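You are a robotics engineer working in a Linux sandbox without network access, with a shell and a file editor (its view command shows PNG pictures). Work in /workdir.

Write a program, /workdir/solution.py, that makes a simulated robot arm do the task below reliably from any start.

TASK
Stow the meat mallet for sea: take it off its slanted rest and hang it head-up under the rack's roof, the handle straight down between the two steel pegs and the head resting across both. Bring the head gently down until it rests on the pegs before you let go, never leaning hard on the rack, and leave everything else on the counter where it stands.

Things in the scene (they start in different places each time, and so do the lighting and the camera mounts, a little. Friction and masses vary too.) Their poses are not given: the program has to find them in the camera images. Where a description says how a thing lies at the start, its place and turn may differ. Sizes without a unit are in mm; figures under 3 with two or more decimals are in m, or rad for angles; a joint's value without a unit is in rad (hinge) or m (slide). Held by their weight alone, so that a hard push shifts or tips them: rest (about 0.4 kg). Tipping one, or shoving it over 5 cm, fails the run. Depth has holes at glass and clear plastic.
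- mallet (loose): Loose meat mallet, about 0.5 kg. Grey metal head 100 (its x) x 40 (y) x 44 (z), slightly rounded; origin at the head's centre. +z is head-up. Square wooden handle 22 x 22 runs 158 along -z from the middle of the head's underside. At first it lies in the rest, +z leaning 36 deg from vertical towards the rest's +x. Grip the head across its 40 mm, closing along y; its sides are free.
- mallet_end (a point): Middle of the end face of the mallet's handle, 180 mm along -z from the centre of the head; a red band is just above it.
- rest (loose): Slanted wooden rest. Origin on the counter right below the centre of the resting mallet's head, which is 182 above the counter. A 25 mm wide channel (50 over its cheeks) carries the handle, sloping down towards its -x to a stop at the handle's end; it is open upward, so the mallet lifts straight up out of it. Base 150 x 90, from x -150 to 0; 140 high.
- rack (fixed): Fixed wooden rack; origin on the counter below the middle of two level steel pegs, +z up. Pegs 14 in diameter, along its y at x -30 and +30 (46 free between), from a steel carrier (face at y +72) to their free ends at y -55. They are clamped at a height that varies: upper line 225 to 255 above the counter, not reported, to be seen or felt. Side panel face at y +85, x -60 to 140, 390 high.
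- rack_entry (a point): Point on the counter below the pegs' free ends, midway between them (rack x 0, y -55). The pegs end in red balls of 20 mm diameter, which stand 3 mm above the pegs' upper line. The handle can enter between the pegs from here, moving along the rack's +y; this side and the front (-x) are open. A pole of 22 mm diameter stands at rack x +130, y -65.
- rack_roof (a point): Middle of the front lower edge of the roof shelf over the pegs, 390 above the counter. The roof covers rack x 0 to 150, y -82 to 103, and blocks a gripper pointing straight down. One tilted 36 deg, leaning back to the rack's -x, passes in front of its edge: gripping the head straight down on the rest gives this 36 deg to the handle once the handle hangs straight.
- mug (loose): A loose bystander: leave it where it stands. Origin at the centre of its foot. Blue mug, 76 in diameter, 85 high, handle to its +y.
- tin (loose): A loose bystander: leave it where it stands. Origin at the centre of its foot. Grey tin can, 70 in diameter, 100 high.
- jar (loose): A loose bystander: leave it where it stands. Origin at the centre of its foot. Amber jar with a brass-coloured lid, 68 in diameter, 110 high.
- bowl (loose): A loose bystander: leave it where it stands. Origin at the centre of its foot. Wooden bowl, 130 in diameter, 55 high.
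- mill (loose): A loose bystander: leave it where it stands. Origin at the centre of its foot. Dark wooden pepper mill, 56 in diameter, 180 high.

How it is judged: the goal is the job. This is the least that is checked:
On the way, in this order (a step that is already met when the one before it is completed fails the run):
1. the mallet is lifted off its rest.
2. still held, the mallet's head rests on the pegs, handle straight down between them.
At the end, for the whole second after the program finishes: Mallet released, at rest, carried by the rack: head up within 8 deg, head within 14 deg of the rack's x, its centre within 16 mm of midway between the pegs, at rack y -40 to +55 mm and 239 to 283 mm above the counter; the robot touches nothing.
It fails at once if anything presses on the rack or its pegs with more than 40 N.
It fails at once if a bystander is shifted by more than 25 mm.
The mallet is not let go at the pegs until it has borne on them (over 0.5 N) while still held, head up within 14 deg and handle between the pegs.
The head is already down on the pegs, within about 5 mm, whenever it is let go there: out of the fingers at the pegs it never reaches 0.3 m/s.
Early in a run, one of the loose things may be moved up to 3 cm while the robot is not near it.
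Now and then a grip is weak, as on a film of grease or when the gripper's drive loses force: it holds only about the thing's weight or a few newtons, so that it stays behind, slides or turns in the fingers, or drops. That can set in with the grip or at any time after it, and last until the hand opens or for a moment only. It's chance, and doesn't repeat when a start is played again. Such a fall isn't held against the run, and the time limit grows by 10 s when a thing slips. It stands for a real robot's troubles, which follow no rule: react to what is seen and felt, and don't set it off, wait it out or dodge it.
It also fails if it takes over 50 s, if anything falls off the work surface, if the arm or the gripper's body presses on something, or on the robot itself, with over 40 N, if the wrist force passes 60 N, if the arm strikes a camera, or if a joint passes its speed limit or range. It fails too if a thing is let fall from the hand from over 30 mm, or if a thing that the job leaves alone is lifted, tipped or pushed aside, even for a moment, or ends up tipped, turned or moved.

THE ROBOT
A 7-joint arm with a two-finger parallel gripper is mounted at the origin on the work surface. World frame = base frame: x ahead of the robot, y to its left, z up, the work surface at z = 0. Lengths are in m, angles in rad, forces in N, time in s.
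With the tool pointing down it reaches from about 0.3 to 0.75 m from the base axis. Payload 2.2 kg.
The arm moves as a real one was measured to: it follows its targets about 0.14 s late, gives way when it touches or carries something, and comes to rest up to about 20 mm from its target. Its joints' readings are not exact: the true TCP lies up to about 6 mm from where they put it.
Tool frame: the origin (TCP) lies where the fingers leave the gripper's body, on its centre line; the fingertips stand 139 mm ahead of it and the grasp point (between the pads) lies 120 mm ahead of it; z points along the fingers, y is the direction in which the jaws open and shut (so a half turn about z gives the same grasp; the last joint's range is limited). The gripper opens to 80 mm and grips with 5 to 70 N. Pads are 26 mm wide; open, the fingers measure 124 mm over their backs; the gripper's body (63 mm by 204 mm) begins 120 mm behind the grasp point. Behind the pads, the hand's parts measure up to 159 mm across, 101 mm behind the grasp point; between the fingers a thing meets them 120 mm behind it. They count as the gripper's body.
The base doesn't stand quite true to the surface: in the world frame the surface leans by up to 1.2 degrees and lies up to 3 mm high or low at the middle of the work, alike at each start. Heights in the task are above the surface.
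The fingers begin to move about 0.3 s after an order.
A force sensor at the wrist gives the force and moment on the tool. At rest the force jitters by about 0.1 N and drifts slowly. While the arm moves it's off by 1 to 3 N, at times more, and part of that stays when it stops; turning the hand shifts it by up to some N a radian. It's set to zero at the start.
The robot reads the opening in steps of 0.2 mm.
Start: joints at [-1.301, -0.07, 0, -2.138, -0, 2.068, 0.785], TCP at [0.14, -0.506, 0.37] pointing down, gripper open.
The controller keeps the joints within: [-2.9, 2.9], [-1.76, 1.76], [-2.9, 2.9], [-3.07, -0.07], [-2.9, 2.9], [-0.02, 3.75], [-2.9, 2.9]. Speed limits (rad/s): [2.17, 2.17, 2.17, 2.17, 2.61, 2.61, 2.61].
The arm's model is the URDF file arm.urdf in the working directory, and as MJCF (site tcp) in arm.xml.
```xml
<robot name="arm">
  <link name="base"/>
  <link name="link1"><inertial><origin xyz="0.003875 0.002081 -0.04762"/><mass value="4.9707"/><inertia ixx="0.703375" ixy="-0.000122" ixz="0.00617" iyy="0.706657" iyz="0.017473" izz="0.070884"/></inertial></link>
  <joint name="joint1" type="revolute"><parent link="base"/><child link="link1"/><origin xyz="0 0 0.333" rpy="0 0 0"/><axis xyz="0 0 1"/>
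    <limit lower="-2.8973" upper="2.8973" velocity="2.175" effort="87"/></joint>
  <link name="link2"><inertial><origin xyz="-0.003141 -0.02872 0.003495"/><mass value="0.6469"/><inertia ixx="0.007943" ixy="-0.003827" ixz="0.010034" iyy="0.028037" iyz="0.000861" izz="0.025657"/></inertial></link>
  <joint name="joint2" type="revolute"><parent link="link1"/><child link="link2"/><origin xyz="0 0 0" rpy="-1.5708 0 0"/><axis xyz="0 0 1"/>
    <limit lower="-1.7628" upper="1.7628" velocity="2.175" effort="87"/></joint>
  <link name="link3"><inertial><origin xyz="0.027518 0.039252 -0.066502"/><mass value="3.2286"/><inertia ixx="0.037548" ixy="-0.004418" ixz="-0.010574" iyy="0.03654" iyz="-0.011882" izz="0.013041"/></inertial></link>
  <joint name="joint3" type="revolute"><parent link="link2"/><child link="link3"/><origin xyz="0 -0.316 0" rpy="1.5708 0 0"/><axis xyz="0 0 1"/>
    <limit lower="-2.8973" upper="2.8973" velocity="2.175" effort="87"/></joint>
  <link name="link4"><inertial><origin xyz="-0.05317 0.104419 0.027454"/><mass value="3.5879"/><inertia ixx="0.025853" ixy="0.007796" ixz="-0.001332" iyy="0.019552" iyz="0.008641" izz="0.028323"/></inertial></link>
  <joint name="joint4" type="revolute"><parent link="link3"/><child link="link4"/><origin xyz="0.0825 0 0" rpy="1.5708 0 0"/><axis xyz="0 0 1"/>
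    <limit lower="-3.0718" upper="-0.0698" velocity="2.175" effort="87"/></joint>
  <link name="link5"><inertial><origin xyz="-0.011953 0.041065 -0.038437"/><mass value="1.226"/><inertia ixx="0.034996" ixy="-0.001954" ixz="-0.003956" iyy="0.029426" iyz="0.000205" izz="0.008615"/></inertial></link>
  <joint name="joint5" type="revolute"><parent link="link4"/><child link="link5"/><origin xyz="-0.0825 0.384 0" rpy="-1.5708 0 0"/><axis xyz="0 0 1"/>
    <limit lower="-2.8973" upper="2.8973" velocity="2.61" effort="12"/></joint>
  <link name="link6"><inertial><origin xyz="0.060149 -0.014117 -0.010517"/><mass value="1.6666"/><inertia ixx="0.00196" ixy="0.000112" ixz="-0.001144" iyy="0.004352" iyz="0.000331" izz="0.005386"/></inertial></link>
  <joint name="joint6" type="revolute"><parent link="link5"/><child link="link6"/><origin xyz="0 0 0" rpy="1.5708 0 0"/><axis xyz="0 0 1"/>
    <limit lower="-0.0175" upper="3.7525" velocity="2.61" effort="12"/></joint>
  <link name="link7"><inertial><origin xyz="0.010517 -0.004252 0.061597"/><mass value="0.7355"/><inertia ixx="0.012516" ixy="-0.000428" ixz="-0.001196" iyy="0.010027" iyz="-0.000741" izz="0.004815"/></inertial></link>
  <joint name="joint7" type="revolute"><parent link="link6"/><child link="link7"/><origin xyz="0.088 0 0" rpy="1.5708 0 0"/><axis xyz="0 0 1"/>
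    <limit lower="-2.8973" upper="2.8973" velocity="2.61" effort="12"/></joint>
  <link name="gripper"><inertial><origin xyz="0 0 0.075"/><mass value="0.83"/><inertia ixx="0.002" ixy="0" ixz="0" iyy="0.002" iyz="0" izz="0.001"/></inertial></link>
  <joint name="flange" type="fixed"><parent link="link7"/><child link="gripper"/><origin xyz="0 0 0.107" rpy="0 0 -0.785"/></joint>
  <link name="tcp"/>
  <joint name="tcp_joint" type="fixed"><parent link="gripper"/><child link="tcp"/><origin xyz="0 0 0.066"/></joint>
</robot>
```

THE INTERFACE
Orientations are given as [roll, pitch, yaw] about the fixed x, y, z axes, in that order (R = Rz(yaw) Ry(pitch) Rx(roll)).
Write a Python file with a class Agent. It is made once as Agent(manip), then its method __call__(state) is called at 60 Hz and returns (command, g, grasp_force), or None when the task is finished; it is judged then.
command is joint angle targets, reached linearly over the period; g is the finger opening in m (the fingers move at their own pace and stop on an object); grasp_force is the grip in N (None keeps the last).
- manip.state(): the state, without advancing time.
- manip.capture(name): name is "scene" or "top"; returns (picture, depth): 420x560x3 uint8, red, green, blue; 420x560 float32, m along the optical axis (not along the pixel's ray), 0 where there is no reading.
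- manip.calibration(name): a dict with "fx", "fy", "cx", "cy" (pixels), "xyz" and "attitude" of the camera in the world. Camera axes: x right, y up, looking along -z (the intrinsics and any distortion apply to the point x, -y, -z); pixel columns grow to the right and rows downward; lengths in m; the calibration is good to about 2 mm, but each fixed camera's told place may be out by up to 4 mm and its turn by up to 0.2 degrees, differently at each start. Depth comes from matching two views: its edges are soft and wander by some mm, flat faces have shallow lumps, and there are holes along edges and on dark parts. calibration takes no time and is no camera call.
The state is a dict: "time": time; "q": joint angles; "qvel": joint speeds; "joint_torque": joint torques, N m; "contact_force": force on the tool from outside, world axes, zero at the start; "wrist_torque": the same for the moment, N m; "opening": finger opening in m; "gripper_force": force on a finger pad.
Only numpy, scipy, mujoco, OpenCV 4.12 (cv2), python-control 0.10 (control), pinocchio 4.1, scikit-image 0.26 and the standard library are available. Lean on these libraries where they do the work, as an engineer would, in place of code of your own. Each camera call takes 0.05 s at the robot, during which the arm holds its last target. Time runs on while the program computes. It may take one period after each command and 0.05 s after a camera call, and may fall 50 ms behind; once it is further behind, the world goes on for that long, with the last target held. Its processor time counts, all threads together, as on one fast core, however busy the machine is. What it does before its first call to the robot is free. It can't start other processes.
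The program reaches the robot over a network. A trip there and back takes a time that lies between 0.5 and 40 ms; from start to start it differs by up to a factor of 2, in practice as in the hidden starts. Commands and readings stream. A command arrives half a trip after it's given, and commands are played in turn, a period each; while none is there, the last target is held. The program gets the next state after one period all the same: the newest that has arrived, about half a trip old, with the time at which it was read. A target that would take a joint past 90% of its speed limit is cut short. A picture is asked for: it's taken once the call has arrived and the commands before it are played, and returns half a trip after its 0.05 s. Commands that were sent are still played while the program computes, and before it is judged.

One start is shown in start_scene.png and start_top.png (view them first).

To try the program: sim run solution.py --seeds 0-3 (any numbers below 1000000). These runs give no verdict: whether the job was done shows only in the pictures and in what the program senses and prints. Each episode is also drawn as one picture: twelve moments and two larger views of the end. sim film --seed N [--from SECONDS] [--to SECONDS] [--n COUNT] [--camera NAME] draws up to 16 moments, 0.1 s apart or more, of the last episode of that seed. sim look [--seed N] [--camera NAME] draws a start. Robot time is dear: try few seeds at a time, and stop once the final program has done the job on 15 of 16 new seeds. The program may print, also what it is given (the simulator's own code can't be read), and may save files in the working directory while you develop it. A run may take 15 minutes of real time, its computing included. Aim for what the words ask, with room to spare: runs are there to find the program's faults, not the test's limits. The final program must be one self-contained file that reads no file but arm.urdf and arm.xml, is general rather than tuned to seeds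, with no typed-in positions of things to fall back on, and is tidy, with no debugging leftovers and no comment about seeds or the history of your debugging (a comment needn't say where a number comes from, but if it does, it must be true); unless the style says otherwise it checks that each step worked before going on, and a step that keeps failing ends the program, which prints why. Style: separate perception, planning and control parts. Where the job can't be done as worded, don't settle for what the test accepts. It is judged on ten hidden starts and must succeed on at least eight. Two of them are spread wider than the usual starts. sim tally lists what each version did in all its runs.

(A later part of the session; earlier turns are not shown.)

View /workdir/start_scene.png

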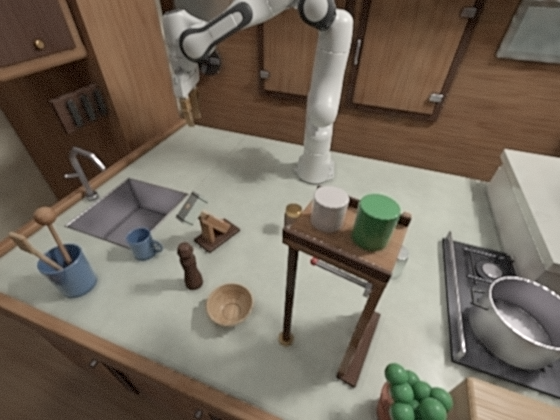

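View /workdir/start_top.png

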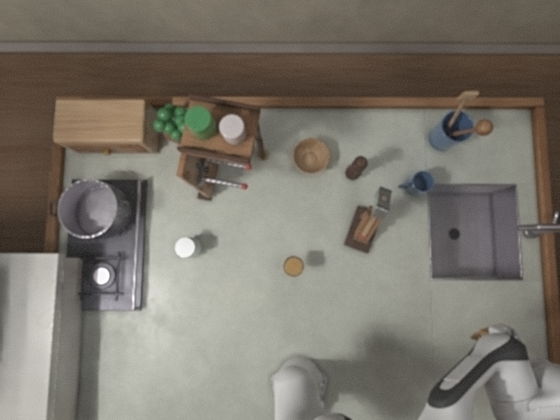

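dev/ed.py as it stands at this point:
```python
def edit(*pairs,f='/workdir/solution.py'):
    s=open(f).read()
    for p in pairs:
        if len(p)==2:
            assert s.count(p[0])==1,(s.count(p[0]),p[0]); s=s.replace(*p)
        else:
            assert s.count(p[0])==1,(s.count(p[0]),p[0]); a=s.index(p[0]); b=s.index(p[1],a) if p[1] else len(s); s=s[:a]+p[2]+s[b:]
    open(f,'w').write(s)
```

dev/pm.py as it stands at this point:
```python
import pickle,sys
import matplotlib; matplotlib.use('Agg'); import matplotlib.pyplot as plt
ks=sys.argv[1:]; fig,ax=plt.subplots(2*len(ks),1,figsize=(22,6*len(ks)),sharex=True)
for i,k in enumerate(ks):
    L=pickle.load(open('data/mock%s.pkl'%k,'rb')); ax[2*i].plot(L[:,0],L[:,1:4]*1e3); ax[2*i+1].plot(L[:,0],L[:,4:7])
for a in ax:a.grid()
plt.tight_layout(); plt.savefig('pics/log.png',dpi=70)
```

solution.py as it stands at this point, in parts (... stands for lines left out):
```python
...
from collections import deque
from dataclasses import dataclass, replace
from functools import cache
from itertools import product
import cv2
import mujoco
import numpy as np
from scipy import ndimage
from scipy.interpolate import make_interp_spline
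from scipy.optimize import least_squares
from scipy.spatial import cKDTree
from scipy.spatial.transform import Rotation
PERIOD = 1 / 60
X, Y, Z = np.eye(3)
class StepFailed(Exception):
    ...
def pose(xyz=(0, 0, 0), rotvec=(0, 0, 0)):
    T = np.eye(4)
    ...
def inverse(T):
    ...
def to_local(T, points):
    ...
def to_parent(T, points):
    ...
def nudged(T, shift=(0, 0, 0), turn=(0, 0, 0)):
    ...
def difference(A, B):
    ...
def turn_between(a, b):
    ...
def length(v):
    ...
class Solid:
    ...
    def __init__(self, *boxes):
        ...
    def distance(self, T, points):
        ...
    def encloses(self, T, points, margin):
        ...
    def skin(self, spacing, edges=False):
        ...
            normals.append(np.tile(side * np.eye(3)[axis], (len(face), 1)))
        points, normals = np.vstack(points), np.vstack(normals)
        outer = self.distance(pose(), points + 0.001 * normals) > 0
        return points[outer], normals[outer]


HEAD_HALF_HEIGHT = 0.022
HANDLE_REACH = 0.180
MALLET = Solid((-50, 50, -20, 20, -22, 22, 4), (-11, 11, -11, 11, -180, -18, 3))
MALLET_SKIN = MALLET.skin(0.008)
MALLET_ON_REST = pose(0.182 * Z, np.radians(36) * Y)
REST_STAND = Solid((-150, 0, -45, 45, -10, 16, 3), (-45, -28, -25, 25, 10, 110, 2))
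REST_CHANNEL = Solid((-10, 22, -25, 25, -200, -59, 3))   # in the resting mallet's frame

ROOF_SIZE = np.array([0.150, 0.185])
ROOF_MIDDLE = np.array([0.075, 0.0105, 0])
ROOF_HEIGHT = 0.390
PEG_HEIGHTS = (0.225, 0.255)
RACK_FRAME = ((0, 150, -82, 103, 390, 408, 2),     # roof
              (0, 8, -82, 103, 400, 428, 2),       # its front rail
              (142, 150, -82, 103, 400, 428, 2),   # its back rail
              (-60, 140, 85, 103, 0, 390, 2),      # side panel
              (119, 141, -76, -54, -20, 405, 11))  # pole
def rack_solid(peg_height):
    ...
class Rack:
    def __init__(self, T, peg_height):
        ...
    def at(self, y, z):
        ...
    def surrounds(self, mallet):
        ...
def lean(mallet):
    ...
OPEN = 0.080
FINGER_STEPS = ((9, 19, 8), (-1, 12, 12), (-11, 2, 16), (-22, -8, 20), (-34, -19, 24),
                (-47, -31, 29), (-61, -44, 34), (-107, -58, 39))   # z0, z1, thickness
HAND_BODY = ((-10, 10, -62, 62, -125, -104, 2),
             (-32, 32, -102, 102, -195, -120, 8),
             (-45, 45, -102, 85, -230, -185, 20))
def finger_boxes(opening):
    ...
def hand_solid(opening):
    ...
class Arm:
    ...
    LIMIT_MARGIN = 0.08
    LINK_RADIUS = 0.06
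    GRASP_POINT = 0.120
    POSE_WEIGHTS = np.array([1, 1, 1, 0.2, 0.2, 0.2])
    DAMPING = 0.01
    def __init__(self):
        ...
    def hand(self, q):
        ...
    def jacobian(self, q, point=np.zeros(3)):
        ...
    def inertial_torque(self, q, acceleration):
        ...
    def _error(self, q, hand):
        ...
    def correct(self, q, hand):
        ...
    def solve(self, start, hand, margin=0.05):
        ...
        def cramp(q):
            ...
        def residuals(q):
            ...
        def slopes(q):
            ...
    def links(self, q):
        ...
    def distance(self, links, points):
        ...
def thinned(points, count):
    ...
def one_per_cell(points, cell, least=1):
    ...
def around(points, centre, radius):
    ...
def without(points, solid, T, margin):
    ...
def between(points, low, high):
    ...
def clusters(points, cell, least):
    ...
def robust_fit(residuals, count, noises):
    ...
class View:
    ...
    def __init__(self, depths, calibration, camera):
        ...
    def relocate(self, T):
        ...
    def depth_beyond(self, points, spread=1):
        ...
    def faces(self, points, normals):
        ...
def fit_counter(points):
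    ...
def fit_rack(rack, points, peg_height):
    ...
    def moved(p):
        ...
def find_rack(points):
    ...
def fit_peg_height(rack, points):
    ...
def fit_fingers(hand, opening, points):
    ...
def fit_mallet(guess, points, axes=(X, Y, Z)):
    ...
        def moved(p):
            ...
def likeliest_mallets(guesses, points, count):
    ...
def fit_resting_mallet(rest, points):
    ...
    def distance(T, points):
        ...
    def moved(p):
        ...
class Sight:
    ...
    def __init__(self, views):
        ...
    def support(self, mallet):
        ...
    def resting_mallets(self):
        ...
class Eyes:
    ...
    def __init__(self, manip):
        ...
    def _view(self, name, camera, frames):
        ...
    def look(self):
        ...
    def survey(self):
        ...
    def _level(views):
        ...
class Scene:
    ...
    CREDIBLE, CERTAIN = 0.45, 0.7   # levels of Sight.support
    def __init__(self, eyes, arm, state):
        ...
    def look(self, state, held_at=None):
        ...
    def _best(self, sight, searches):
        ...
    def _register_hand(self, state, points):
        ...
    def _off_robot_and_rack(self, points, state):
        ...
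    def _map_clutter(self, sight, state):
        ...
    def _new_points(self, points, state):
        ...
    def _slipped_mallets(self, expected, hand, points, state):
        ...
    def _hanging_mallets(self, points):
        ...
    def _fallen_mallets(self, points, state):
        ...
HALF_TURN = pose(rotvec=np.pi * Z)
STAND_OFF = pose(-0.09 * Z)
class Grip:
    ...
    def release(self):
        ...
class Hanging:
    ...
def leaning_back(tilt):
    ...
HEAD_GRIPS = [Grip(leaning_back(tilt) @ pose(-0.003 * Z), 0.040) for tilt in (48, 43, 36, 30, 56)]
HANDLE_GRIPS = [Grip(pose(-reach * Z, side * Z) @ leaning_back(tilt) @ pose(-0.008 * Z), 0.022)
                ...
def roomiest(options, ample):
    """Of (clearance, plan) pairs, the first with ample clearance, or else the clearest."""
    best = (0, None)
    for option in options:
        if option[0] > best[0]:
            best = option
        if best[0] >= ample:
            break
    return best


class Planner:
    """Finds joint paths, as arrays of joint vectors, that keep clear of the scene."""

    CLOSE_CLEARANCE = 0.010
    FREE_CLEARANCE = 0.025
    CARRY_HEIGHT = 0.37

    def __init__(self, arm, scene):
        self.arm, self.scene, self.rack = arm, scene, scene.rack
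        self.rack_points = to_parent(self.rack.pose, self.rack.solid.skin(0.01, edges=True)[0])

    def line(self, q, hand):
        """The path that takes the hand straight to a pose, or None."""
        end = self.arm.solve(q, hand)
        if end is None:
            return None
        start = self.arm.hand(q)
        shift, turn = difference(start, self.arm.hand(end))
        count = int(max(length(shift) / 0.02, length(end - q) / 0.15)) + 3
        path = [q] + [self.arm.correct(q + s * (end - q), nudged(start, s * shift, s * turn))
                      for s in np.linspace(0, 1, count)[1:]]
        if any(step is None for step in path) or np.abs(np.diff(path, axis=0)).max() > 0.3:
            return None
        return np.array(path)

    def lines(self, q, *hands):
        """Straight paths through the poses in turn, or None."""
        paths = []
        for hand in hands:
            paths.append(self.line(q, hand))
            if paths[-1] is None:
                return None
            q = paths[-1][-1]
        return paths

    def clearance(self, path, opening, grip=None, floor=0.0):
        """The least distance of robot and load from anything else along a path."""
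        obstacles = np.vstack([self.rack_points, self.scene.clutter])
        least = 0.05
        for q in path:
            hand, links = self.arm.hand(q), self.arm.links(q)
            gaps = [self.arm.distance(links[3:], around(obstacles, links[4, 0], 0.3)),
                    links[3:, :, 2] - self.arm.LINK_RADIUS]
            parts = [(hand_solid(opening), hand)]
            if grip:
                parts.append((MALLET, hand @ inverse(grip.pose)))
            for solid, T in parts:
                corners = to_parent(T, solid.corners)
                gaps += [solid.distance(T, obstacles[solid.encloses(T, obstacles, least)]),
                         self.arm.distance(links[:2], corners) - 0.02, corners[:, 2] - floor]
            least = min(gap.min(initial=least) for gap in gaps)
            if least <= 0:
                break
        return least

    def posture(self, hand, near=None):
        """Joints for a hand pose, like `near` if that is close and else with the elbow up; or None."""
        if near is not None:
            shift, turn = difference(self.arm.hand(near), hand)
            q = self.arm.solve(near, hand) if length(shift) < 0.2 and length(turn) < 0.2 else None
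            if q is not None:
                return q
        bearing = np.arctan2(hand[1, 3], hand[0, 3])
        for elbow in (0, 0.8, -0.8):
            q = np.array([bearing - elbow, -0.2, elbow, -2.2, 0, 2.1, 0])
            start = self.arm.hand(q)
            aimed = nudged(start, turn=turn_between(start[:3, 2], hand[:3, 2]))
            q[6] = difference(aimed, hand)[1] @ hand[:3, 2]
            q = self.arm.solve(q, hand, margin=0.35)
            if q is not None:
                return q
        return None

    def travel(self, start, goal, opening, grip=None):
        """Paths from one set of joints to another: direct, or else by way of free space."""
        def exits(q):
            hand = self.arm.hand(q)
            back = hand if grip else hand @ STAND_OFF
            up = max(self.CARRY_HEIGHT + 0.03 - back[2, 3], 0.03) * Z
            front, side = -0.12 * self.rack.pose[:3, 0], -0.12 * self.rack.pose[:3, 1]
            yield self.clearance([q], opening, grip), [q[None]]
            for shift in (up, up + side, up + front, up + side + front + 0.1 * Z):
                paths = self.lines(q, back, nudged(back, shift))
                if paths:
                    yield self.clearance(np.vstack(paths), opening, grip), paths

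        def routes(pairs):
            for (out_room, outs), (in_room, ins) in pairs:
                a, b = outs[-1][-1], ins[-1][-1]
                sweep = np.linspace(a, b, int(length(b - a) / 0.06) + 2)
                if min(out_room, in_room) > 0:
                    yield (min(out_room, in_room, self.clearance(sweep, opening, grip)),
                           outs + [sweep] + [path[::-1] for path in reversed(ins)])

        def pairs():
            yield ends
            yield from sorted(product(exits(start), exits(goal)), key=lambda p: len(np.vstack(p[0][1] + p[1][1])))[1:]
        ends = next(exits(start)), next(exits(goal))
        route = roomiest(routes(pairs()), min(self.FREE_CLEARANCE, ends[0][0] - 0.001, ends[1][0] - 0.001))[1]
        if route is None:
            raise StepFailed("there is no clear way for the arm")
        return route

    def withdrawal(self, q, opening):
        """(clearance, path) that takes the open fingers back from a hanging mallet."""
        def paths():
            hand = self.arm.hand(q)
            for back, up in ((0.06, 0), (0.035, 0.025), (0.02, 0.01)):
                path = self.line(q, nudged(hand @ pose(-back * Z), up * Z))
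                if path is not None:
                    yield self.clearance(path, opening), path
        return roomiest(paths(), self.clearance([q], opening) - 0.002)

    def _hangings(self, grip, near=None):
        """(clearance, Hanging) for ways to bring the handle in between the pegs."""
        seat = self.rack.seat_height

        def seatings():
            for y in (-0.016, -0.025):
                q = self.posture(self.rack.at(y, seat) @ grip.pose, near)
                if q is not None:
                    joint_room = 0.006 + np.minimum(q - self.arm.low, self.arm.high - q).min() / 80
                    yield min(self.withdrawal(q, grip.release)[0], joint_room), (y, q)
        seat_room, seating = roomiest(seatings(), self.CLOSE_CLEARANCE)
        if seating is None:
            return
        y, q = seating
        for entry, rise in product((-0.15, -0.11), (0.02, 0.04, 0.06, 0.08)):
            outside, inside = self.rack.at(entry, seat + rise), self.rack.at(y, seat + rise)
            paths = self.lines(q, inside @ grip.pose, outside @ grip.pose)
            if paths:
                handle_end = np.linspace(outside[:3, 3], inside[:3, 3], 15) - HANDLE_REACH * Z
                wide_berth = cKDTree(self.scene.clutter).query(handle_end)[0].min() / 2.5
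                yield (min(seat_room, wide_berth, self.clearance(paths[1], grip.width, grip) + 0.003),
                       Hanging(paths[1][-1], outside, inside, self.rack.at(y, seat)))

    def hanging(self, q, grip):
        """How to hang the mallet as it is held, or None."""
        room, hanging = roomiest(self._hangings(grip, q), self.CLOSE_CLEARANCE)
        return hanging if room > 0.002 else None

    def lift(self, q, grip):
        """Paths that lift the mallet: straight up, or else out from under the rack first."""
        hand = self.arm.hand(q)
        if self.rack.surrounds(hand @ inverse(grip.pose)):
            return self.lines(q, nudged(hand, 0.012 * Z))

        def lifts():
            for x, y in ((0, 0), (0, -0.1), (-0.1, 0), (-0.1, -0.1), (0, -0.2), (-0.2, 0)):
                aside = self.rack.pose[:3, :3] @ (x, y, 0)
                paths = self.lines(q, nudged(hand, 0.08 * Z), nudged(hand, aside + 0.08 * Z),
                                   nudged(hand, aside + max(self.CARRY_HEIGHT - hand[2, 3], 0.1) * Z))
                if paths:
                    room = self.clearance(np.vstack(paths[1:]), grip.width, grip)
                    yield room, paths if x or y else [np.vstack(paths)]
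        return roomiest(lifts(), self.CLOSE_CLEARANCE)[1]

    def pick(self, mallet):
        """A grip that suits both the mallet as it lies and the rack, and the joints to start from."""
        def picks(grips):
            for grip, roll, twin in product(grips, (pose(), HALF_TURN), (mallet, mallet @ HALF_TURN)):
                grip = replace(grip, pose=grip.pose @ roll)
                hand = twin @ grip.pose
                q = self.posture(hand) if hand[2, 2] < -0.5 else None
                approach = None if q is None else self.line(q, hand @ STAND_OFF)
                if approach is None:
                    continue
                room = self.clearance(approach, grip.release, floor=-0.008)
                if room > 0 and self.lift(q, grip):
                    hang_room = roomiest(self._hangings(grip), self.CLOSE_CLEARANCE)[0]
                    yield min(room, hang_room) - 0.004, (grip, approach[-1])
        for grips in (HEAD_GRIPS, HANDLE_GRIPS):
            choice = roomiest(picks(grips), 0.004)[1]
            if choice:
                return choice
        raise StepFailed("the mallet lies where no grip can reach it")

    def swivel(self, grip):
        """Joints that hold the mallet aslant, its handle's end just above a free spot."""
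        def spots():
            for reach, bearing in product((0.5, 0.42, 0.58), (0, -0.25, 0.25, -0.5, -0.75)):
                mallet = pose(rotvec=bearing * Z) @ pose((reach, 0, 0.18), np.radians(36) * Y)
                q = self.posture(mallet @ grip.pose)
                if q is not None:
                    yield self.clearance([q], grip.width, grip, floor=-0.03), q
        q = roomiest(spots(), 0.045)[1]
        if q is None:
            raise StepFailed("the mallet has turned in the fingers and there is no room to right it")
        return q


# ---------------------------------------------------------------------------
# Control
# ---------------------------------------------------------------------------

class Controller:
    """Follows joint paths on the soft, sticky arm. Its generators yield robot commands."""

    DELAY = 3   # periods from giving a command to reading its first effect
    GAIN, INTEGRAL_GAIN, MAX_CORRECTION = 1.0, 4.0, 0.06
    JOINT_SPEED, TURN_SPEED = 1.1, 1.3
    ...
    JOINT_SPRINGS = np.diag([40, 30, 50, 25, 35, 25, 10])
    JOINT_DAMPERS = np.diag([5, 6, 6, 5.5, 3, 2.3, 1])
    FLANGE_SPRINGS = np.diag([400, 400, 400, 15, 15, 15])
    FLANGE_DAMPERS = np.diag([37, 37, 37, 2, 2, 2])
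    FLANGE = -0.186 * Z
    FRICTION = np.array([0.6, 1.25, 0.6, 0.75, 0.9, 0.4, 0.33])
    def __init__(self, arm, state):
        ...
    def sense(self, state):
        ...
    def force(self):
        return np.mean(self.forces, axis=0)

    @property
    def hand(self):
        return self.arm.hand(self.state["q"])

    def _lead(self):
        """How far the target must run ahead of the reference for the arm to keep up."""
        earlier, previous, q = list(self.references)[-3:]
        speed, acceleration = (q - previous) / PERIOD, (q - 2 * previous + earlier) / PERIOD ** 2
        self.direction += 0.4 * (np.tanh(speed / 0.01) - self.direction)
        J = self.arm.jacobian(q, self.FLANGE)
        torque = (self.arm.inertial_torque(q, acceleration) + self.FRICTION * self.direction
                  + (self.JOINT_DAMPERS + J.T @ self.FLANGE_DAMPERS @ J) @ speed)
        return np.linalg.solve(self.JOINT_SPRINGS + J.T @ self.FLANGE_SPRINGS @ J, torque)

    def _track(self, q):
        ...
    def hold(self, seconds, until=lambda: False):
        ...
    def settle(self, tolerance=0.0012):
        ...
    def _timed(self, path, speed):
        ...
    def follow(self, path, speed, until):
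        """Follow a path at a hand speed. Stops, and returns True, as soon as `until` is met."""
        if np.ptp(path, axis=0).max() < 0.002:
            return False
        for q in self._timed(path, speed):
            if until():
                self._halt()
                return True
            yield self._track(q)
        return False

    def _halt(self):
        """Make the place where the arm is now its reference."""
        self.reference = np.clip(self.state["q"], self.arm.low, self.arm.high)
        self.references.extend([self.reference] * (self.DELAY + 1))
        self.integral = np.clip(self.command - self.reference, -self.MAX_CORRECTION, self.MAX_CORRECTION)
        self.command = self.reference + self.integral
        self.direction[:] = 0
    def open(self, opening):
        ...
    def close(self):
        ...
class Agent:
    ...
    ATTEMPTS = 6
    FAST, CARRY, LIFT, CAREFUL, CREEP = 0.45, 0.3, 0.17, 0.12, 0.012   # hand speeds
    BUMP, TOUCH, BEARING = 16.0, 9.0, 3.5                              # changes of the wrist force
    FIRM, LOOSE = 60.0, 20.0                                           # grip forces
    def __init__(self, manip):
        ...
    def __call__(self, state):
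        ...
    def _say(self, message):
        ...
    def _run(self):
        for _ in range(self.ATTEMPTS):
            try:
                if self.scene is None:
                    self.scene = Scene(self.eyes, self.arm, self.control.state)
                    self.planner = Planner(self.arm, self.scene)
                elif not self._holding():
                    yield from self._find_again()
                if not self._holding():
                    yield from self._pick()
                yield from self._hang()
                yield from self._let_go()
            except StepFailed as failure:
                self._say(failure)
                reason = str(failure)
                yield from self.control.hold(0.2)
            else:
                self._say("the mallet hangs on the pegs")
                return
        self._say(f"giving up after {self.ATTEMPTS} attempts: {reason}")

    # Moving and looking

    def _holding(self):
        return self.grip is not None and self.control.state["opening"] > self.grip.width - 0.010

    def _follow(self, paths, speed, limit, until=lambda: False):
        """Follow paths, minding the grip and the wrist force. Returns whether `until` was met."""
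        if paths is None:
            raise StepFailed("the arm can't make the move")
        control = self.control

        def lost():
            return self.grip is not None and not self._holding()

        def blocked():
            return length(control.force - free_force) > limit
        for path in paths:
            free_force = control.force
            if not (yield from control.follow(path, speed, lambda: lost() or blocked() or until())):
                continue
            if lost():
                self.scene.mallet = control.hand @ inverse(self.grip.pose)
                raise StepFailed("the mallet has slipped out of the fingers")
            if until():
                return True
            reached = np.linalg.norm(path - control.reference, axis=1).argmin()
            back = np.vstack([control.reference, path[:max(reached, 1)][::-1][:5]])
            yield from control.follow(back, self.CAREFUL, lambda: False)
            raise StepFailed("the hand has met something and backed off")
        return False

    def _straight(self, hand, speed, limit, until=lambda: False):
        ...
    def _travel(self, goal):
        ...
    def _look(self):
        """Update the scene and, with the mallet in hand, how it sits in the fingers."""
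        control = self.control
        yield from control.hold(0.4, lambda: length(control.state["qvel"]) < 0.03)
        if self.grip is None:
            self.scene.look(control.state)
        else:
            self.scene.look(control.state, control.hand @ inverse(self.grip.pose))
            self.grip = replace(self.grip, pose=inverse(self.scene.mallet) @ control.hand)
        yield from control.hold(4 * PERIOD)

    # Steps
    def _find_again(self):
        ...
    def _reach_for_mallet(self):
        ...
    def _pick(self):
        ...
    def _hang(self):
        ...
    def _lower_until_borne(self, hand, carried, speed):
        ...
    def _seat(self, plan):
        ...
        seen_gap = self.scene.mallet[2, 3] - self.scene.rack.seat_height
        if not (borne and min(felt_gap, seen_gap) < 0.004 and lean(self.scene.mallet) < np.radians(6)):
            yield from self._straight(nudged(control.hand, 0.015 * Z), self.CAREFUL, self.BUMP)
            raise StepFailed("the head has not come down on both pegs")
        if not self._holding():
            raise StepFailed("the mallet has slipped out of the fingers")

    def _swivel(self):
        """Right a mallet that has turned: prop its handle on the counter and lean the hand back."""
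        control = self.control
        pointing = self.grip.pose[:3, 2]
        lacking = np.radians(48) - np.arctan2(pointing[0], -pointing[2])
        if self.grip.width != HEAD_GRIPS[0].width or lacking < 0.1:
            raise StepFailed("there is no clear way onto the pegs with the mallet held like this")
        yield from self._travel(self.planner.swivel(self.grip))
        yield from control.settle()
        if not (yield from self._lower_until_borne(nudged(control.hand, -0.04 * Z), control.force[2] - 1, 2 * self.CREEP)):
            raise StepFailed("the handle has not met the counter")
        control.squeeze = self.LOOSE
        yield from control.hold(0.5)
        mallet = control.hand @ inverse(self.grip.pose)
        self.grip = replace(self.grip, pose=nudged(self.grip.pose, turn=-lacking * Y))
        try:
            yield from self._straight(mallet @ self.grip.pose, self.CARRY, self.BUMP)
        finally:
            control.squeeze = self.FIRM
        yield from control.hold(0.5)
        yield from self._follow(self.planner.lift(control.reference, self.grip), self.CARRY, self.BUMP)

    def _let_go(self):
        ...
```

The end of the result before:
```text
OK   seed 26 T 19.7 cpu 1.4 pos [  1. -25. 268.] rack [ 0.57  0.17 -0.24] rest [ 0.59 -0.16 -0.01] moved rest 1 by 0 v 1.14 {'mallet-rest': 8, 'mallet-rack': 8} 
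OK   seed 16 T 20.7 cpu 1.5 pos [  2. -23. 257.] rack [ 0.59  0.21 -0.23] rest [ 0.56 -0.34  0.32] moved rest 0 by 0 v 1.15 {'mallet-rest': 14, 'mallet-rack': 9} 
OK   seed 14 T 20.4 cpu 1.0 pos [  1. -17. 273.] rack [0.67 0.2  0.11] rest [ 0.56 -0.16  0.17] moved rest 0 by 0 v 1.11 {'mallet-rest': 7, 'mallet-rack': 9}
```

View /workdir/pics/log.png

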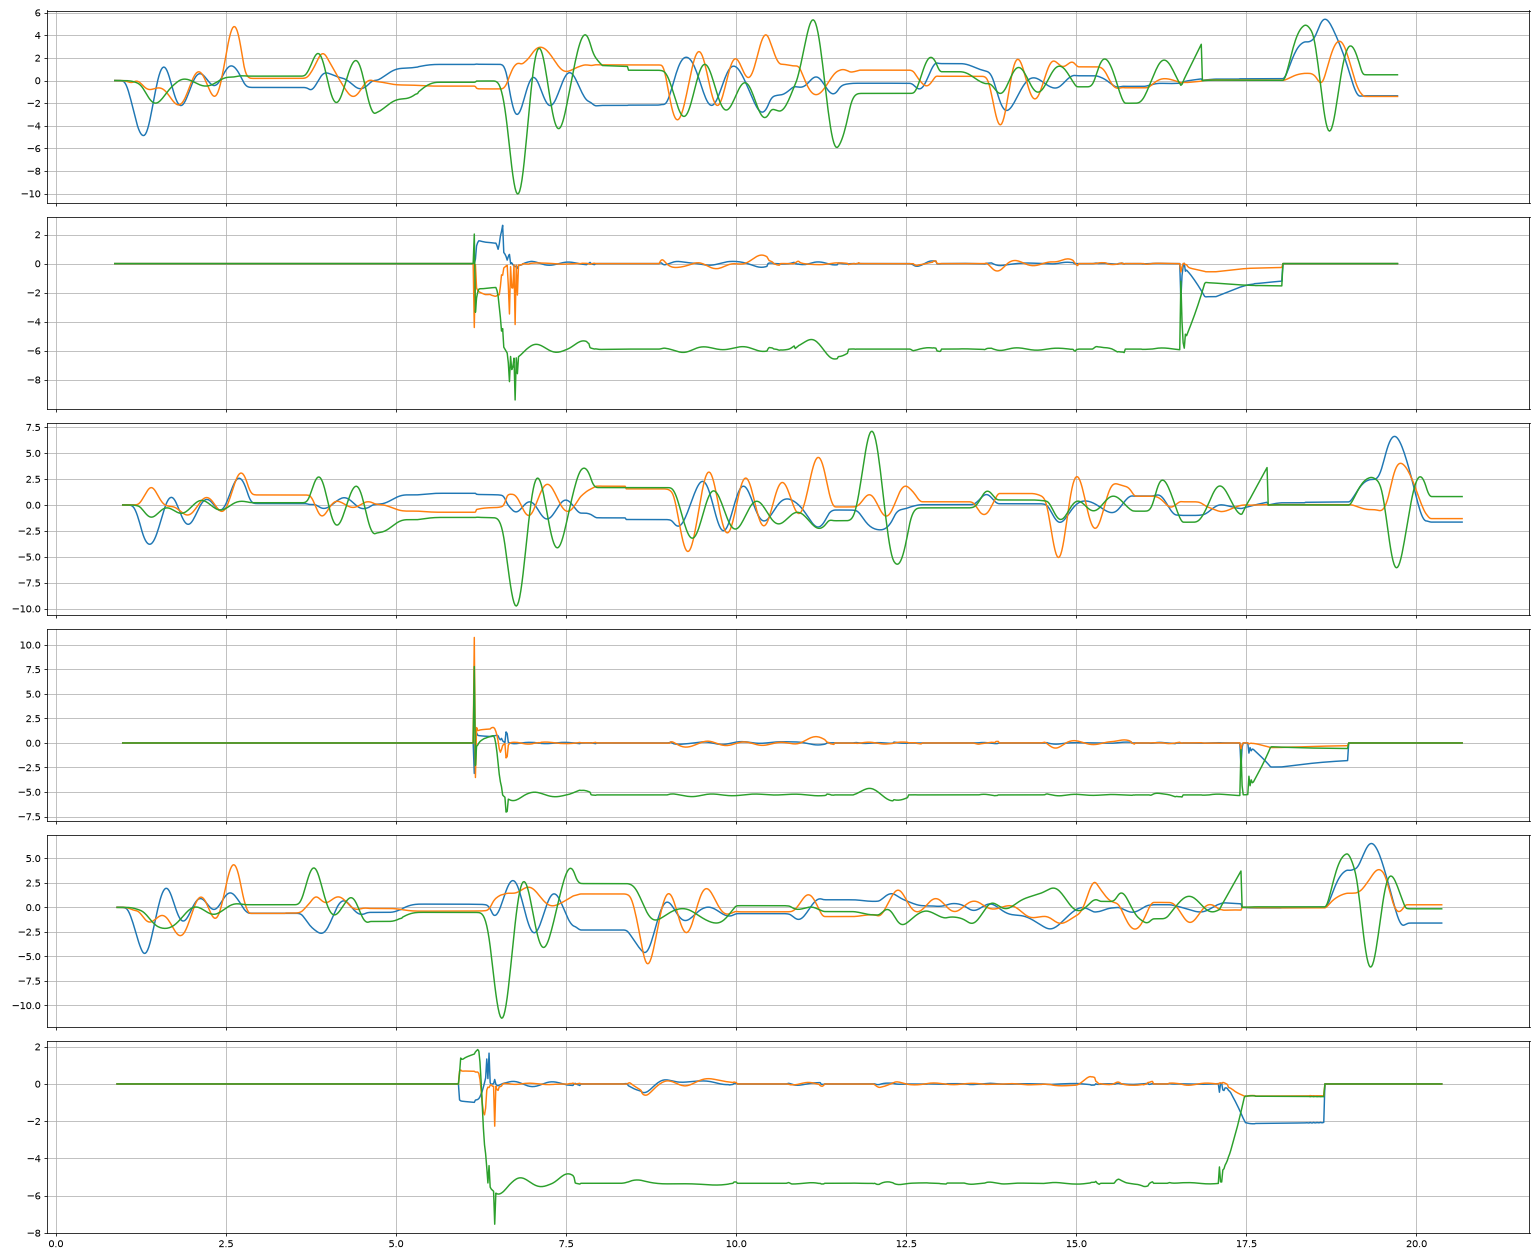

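```bash
cd /workdir/dev; python - <<'E'
from ed import edit
edit(
("    GAIN, INTEGRAL_GAIN, MAX_CORRECTION = 1.0, 4.0, 0.06","    GAIN, INTEGRAL_GAIN, SPEED_GAIN, MAX_CORRECTION = 1.0, 4.0, 0.1, 0.06"),
('    def _lead(self):','    def hold','''    def _lead(self, q, speed, acceleration):
        """How far the target must run ahead of the reference for the arm to keep up."""
        self.direction += 0.4 * (np.tanh(speed / 0.01) - self.direction)
        J = self.arm.jacobian(q, self.FLANGE)
        torque = (self.arm.inertial_torque(q, acceleration) + self.FRICTION * self.direction
                  + (self.JOINT_DAMPERS + J.T @ self.FLANGE_DAMPERS @ J) @ speed)
        if self.opening == 0 and self.state["opening"] > 0.01:
            torque += MALLET_WEIGHT * self.arm.jacobian(q)[2]
        return np.linalg.solve(self.JOINT_SPRINGS + J.T @ self.FLANGE_SPRINGS @ J, torque)

    def _track(self, q):
        """One period of tracking: feed-forward, and PID feedback on the joints."""
        self.reference = q
        self.references.append(q)
        speeds = np.diff(self.references, axis=0) / PERIOD
        lead = self._lead(q, speeds[-1], (speeds[-1] - speeds[-2]) / PERIOD)
        error = self.references[0] - self.state["q"]
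        limit = self.MAX_CORRECTION
        self.integral = np.clip(self.integral + self.INTEGRAL_GAIN * PERIOD * error, -limit, limit)
        correction = self.GAIN * error + self.integral + self.SPEED_GAIN * (speeds[0] - self.state["qvel"])
        self.command = np.clip(q + lead + np.clip(correction, -limit, limit),
                               self.arm.low - 0.05, self.arm.high + 0.05)
        return self.command, self.opening, self.squeeze

'''),
('        for q in self._timed(path, speed):','    def open','''        for q in self._timed(path, speed):
            if until():
                self.reference = np.clip(self.state["q"], self.arm.low, self.arm.high)
                self.references.extend([self.reference] * (self.DELAY + 1))
                return True
            yield self._track(q)
        return False

    def relax(self):
        """Stop pushing on after a move was cut short."""
        self.command = self.reference
        self.integral[:] = self.direction[:] = 0

'''),
('''                continue
            if lost():
                self.scene.mallet = control.hand @ inverse(self.grip.pose)
                raise StepFailed("the mallet has slipped out of the fingers")
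            if until():
                return True
''','''                continue
            if until() and not lost():
                return True
            control.relax()
            self._check_grip()
'''),
('''    def _follow(self, paths''','''    def _check_grip(self):
        if self.grip is not None and not self._holding():
            self.scene.mallet = self.control.hand @ inverse(self.grip.pose)
            raise StepFailed("the mallet has slipped out of the fingers")

    def _follow(self, paths'''),
('''        if self.grip is None:
            self.scene.look(control.state)''','''        self._check_grip()
        if self.grip is None:
            self.scene.look(control.state)'''),
('''        yield from control.hold(4 * PERIOD)
''','''        yield from control.hold(4 * PERIOD)
        self._check_grip()
'''),
('''        if not self._holding():
            raise StepFailed("the mallet has slipped out of the fingers")

    def _swivel''','''
    def _swivel'''),
("HANDLE_REACH = 0.180\n","HANDLE_REACH = 0.180\nMALLET_WEIGHT = 4.9\n"),
)
E
cd ..; python dev/mock.py '[26,16,14]' 1.4 none; python dev/pm.py 26 16; python dev/mock.py 'range(40)' 1 slip
```

View /workdir/pics/log.png

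```text
OK   seed 26 T 18.7 cpu 1.4 pos [  1. -25. 268.] rack [ 0.57  0.17 -0.24] rest [ 0.59 -0.16 -0.01] moved rest 0 by 0 v 1.12 {'mallet-rest': 6, 'mallet-rack': 15} 
OK   seed 16 T 19.6 cpu 1.5 pos [  2. -23. 257.] rack [ 0.59  0.21 -0.23] rest [ 0.56 -0.34  0.32] moved rest 0 by 0 v 1.12 {'mallet-rest': 7, 'mallet-rack': 9} 
OK   seed 14 T 19.4 cpu 1.0 pos [  1. -16. 273.] rack [0.67 0.2  0.11] rest [ 0.56 -0.16  0.17] moved rest 0 by 0 v 1.10 {'mallet-rest': 6, 'mallet-rack': 9} 
OK   seed 0 T 19.1 cpu 1.5 pos [  1. -24. 247.] rack [ 0.6   0.19 -0.18] rest [ 0.58 -0.07 -0.09] moved rest 0 by 0 v 1.10 {'mallet-rest': 6, 'mallet-rack': 7} slip@0.0 x1.18 0.2s
FAIL seed 1 T 14.7 cpu 3.1 pos [  69. -420.   52.] rack [ 0.58  0.3  -0.14] rest [ 0.51 -0.19  0.13] moved rest 5 by 0 v 0.82 {'mallet-rest': 73, 'mallet-world': 22, 'by1-mallet': 3} slip@2.4 x0.68 99.0s
        8.1 s: the mallet has slipped out of the fingers
       10.3 s: the mallet lies where no grip can reach it
       11.5 s: the mallet lies where no grip can reach it
       12.3 s: the mallet lies where no grip can reach it
       13.2 s: the mallet lies where no grip can reach it
       14.1 s: the mallet lies where no grip can reach it
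       14.7 s: giving up after 6 attempts: the mallet lies where no grip can reach it
OK   seed 2 T 19.3 cpu 1.6 pos [ -0. -17. 250.] rack [0.52 0.2  0.13] rest [ 0.55 -0.12 -0.51] moved rest 0 by 0 v 1.10 {'mallet-rest': 6, 'mallet-rack': 6} slip@4.9 x1.27 99.0s
OK   seed 3 T 18.6 cpu 2.0 pos [  1. -15. 264.] rack [0.49 0.19 0.12] rest [ 0.48 -0.19 -0.22] moved rest 0 by 0 v 0.86 {'mallet-rest': 5, 'mallet-rack': 7} slip@1.4 x0.85 0.3s
OK   seed 4 T 17.7 cpu 1.2 pos [ -0. -26. 249.] rack [0.67 0.23 0.19] rest [ 0.55 -0.21  0.1 ] moved rest 0 by 0 v 0.79 {'mallet-rest': 6, 'mallet-rack': 5} slip@0.0 x1.09 99.0s
OK   seed 5 T 24.8 cpu 1.4 pos [  0. -15. 256.] rack [0.64 0.28 0.01] rest [ 0.48 -0.2  -0.29] moved rest 0 by 0 v 1.10 {'mallet-rest': 9, 'mallet-rack': 6} slip@0.0 x0.84 99.0s
        6.2 s: the mallet has slipped out of the fingers
OK   seed 6 T 18.3 cpu 1.1 pos [ -0. -24. 258.] rack [ 0.58  0.2  -0.05] rest [ 0.6  -0.14 -0.03] moved rest 0 by 0 v 1.11 {'mallet-rest': 6, 'mallet-rack': 6} slip@0.7 x1.07 99.0s
FAIL seed 7 T 13.4 cpu 1.5 pos [-113. -375.   32.] rack [0.6  0.29 0.11] rest [ 0.51 -0.08 -0.69] moved rest 5 by 0 v 0.87 {'mallet-rest': 77, 'mallet-world': 13} slip@2.4 x0.71 99.0s
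        8.3 s: the mallet has slipped out of the fingers
       10.4 s: the mallet lies where no grip can reach it
       11.1 s: the mallet lies where no grip can reach it
       11.8 s: the mallet lies where no grip can reach it
       12.5 s: the mallet lies where no grip can reach it
       13.2 s: the mallet lies where no grip can reach it
       13.4 s: giving up after 6 attempts: the mallet lies where no grip can reach it
OK   seed 8 T 26.6 cpu 2.0 pos [  1. -23. 271.] rack [ 0.54  0.31 -0.07] rest [ 0.58 -0.2  -0.26] moved rest 0 by 0 v 1.07 {'mallet-rest': 17, 'mallet-rack': 8} slip@0.6 x0.68 0.4s
        6.8 s: the mallet has slipped out of the fingers
OK   seed 9 T 17.7 cpu 1.0 pos [ -0. -15. 270.] rack [0.65 0.2  0.04] rest [ 0.56 -0.07  0.16] moved rest 0 by 0 v 1.10 {'mallet-rest': 7, 'mallet-rack': 7} slip@1.3 x1.39 99.0s
OK   seed 10 T 27.0 cpu 1.5 pos [  1. -16. 251.] rack [0.67 0.18 0.13] rest [ 0.54 -0.27 -0.01] moved rest 0 by 0 v 1.08 {'mallet-rest': 7, 'mallet-rack': 7} slip@0.0 x0.75 99.0s
        6.5 s: the mallet has slipped out of the fingers
OK   seed 11 T 17.9 cpu 1.4 pos [  2. -23. 248.] rack [0.5  0.23 0.04] rest [ 0.49 -0.07 -0.63] moved rest 0 by 0 v 1.10 {'mallet-rest': 11, 'mallet-rack': 7} slip@0.0 x1.38 0.5s
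FAIL seed 12 T 13.9 cpu 2.3 pos [  88. -546.   32.] rack [ 0.52  0.3  -0.12] rest [ 0.52 -0.24 -0.03] moved rest 7 by 0 v 0.80 {'mallet-rest': 35, 'mallet-world': 14} slip@2.3 x0.57 99.0s
        8.6 s: the mallet has slipped out of the fingers
       10.7 s: the mallet lies where no grip can reach it
       11.5 s: the mallet lies where no grip can reach it
       12.2 s: the mallet lies where no grip can reach it
       13.0 s: the mallet lies where no grip can reach it
       13.7 s: the mallet lies where no grip can reach it
       13.9 s: giving up after 6 attempts: the mallet lies where no grip can reach it
OK   seed 13 T 18.3 cpu 1.0 pos [  1. -17. 255.] rack [0.65 0.29 0.12] rest [ 0.48 -0.06 -0.09] moved rest 0 by 0 v 1.06 {'mallet-rest': 7, 'mallet-rack': 6} slip@0.0 x1.27 99.0s
OK   seed 14 T 25.3 cpu 1.6 pos [  1. -16. 273.] rack [0.64 0.21 0.08] rest [ 0.55 -0.16  0.06] moved rest 0 by 0 v 1.10 {'mallet-rest': 10, 'mallet-rack': 9} slip@0.3 x0.90 0.5s
        6.4 s: the mallet has slipped out of the fingers
OK   seed 15 T 17.7 cpu 1.1 pos [  1. -17. 248.] rack [ 0.62  0.28 -0.06] rest [ 0.54 -0.26  0.02] moved rest 0 by 0 v 1.12 {'mallet-rest': 9, 'mallet-rack': 9} slip@2.3 x1.39 0.4s
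OK   seed 16 T 19.5 cpu 1.3 pos [ -0. -15. 257.] rack [ 0.59  0.22 -0.16] rest [ 0.55 -0.29  0.17] moved rest 0 by 0 v 1.11 {'mallet-rest': 8, 'mallet-rack': 7} slip@2.9 x0.58 0.1s
OK   seed 17 T 24.4 cpu 1.5 pos [ -1. -25. 258.] rack [0.65 0.18 0.02] rest [ 0.5  -0.2  -0.27] moved rest 1 by 0 v 1.11 {'mallet-rest': 19, 'mallet-rack': 10} slip@0.0 x1.02 99.0s
        6.3 s: the mallet has slipped out of the fingers
OK   seed 18 T 19.5 cpu 1.6 pos [  1. -24. 249.] rack [ 0.55  0.26 -0.09] rest [ 0.6  -0.16 -0.06] moved rest 0 by 0 v 1.10 {'mallet-rest': 6, 'mallet-rack': 10} slip@3.3 x1.04 0.1s
OK   seed 19 T 18.0 cpu 1.4 pos [ -0. -23. 249.] rack [ 0.56  0.3  -0.09] rest [ 0.51 -0.12  0.08] moved rest 0 by 0 v 1.11 {'mallet-rest': 6, 'mallet-rack': 9} slip@1.8 x1.23 0.4s
OK   seed 20 T 18.9 cpu 1.4 pos [ -2. -24. 263.] rack [ 0.53  0.22 -0.15] rest [ 0.52 -0.28 -0.6 ] moved rest 0 by 0 v 0.89 {'mallet-rest': 6, 'mallet-rack': 6} slip@1.7 x1.25 99.0s
OK   seed 21 T 17.7 cpu 0.9 pos [  1. -15. 250.] rack [0.63 0.25 0.08] rest [ 0.55 -0.05 -0.28] moved rest 0 by 0 v 1.13 {'mallet-rest': 8, 'mallet-rack': 5} slip@4.6 x1.14 99.0s
FAIL seed 22 T 14.2 cpu 2.0 pos [  98. -249.   20.] rack [ 0.55  0.18 -0.16] rest [ 0.53 -0.05  0.15] moved rest 4 by 1 v 1.09 {'mallet-rest': 18, 'mallet-world': 64} slip@3.0 x0.60 0.2s
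        8.9 s: the mallet has slipped out of the fingers
       11.0 s: the mallet lies where no grip can reach it
       11.7 s: the mallet lies where no grip can reach it
       12.5 s: the mallet lies where no grip can reach it
       13.2 s: the mallet lies where no grip can reach it
       13.9 s: the mallet lies where no grip can reach it
       14.2 s: giving up after 6 attempts: the mallet lies where no grip can reach it
OK   seed 23 T 18.2 cpu 1.3 pos [ -1. -24. 250.] rack [ 0.62  0.25 -0.15] rest [ 0.55 -0.09 -0.5 ] moved rest 0 by 0 v 1.10 {'mallet-rest': 12, 'mallet-rack': 10} slip@0.0 x1.08 0.4s
OK   seed 24 T 18.0 cpu 0.9 pos [  1. -16. 262.] rack [0.54 0.21 0.03] rest [ 0.54 -0.16  0.17] moved rest 0 by 0 v 1.10 {'mallet-rest': 6, 'mallet-rack': 8} slip@2.7 x1.17 0.5s
OK   seed 25 T 20.4 cpu 1.5 pos [  0. -13. 258.] rack [ 0.5   0.15 -0.11] rest [ 0.47 -0.25  0.29] moved rest 1 by 0 v 1.10 {'mallet-rest': 10, 'mallet-rack': 6} slip@0.0 x1.30 99.0s
OK   seed 26 T 25.5 cpu 1.7 pos [  0. -25. 268.] rack [ 0.57  0.19 -0.17] rest [ 0.58 -0.16 -0.07] moved rest 1 by 0 v 1.11 {'mallet-rest': 7, 'mallet-rack': 16} slip@0.0 x0.73 99.0s
        6.5 s: the mallet has slipped out of the fingers
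FAIL seed 27 T 12.4 cpu 1.5 pos [  50. -320.   31.] rack [ 0.62  0.2  -0.15] rest [ 0.59 -0.1  -0.69] moved rest 4 by 0 v 0.86 {'mallet-rest': 17, 'mallet-world': 194} slip@1.4 x0.53 99.0s
        7.3 s: the mallet has slipped out of the fingers
        9.4 s: the mallet lies where no grip can reach it
       10.1 s: the mallet lies where no grip can reach it
       10.8 s: the mallet lies where no grip can reach it
       11.5 s: the mallet lies where no grip can reach it
       12.2 s: the mallet lies where no grip can reach it
       12.4 s: giving up after 6 attempts: the mallet lies where no grip can reach it
OK   seed 28 T 18.8 cpu 1.2 pos [  1. -17. 248.] rack [0.65 0.29 0.11] rest [ 0.48 -0.22  0.18] moved rest 0 by 0 v 1.12 {'mallet-rest': 4, 'mallet-rack': 5} slip@0.2 x0.51 0.6s
FAIL seed 29 T 12.9 cpu 2.3 pos [  32. -535.   32.] rack [0.48 0.23 0.01] rest [ 0.49 -0.29 -0.31] moved rest 1 by 0 v 0.83 {'mallet-rest': 18, 'mallet-world': 200} slip@1.5 x0.66 0.5s
        7.1 s: the mallet has slipped out of the fingers
        9.3 s: the mallet lies where no grip can reach it
       10.2 s: the mallet lies where no grip can reach it
       11.1 s: the mallet lies where no grip can reach it
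       11.8 s: the mallet lies where no grip can reach it
       12.7 s: the mallet lies where no grip can reach it
       12.9 s: giving up after 6 attempts: the mallet lies where no grip can reach it
FAIL seed 30 T 15.0 cpu 2.1 pos [ 245. -103.   22.] rack [ 0.52  0.22 -0.16] rest [ 0.57 -0.08 -0.37] moved rest 0 by 0 v 1.08 {'mallet-rest': 6, 'mallet-world': 100} slip@3.3 x0.67 99.0s
        9.6 s: the mallet has slipped out of the fingers
       11.9 s: the mallet lies where no grip can reach it
       12.6 s: the mallet lies where no grip can reach it
       13.3 s: the mallet lies where no grip can reach it
       14.1 s: the mallet lies where no grip can reach it
       14.8 s: the mallet lies where no grip can reach it
       15.0 s: giving up after 6 attempts: the mallet lies where no grip can reach it
OK   seed 31 T 19.1 cpu 1.2 pos [  0. -16. 261.] rack [0.66 0.16 0.07] rest [ 0.56 -0.29 -0.65] moved rest 0 by 0 v 1.06 {'mallet-rest': 5, 'mallet-rack': 7} slip@0.1 x1.02 0.6s
OK   seed 32 T 19.2 cpu 1.2 pos [  1. -24. 257.] rack [ 0.5   0.24 -0.05] rest [ 0.56 -0.06  0.27] moved rest 0 by 0 v 1.10 {'mallet-rest': 11, 'mallet-rack': 6} slip@0.0 x1.11 0.2s
OK   seed 33 T 18.5 cpu 1.1 pos [  1. -26. 255.] rack [0.56 0.24 0.16] rest [ 0.55 -0.21  0.06] moved rest 0 by 0 v 1.11 {'mallet-rest': 6, 'mallet-rack': 10} slip@0.0 x1.14 0.4s
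OK   seed 34 T 18.9 cpu 1.1 pos [  2. -24. 267.] rack [ 0.47  0.29 -0.1 ] rest [ 0.53 -0.1   0.18] moved rest 0 by 0 v 1.10 {'mallet-rest': 8, 'mallet-rack': 5} slip@6.6 x1.06 0.4s
OK   seed 35 T 17.7 cpu 1.3 pos [  2. -16. 275.] rack [0.54 0.22 0.17] rest [ 0.48 -0.3  -0.25] moved rest 0 by 0 v 0.92 {'mallet-rest': 13, 'mallet-rack': 6} slip@0.6 x1.33 99.0s
OK   seed 36 T 17.6 cpu 1.2 pos [  2. -16. 259.] rack [0.51 0.21 0.16] rest [ 0.56 -0.17 -0.16] moved rest 0 by 0 v 1.11 {'mallet-rest': 5, 'mallet-rack': 5} slip@0.0 x1.35 0.4s
OK   seed 37 T 24.9 cpu 1.4 pos [  2. -14. 268.] rack [ 0.62  0.26 -0.17] rest [ 0.51 -0.19  0.28] moved rest 0 by 0 v 1.10 {'mallet-rest': 8, 'mallet-rack': 8} slip@0.0 x0.54 99.0s
        6.4 s: the mallet has slipped out of the fingers
OK   seed 38 T 37.8 cpu 4.5 pos [  0. -15. 266.] rack [0.57 0.19 0.09] rest [ 0.59 -0.29  0.14] moved rest 7 by 24 v 1.12 {'mallet-rest': 36, 'mallet-world': 30, 'by2-mallet': 13, 'by2-link1': 48, 'mallet-rack': 6} slip@2.6 x0.91 0.4s
        8.4 s: the mallet has slipped out of the fingers
       16.5 s: the hand has met something and backed off
OK   seed 39 T 25.3 cpu 2.1 pos [  2. -24. 256.] rack [ 0.58  0.24 -0.15] rest [ 0.55 -0.1  -0.55] moved rest 0 by 0 v 1.09 {'mallet-rest': 9, 'mallet-rack': 13} slip@0.0 x0.84 99.0s
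        6.7 s: the mallet has slipped out of the fingers
```

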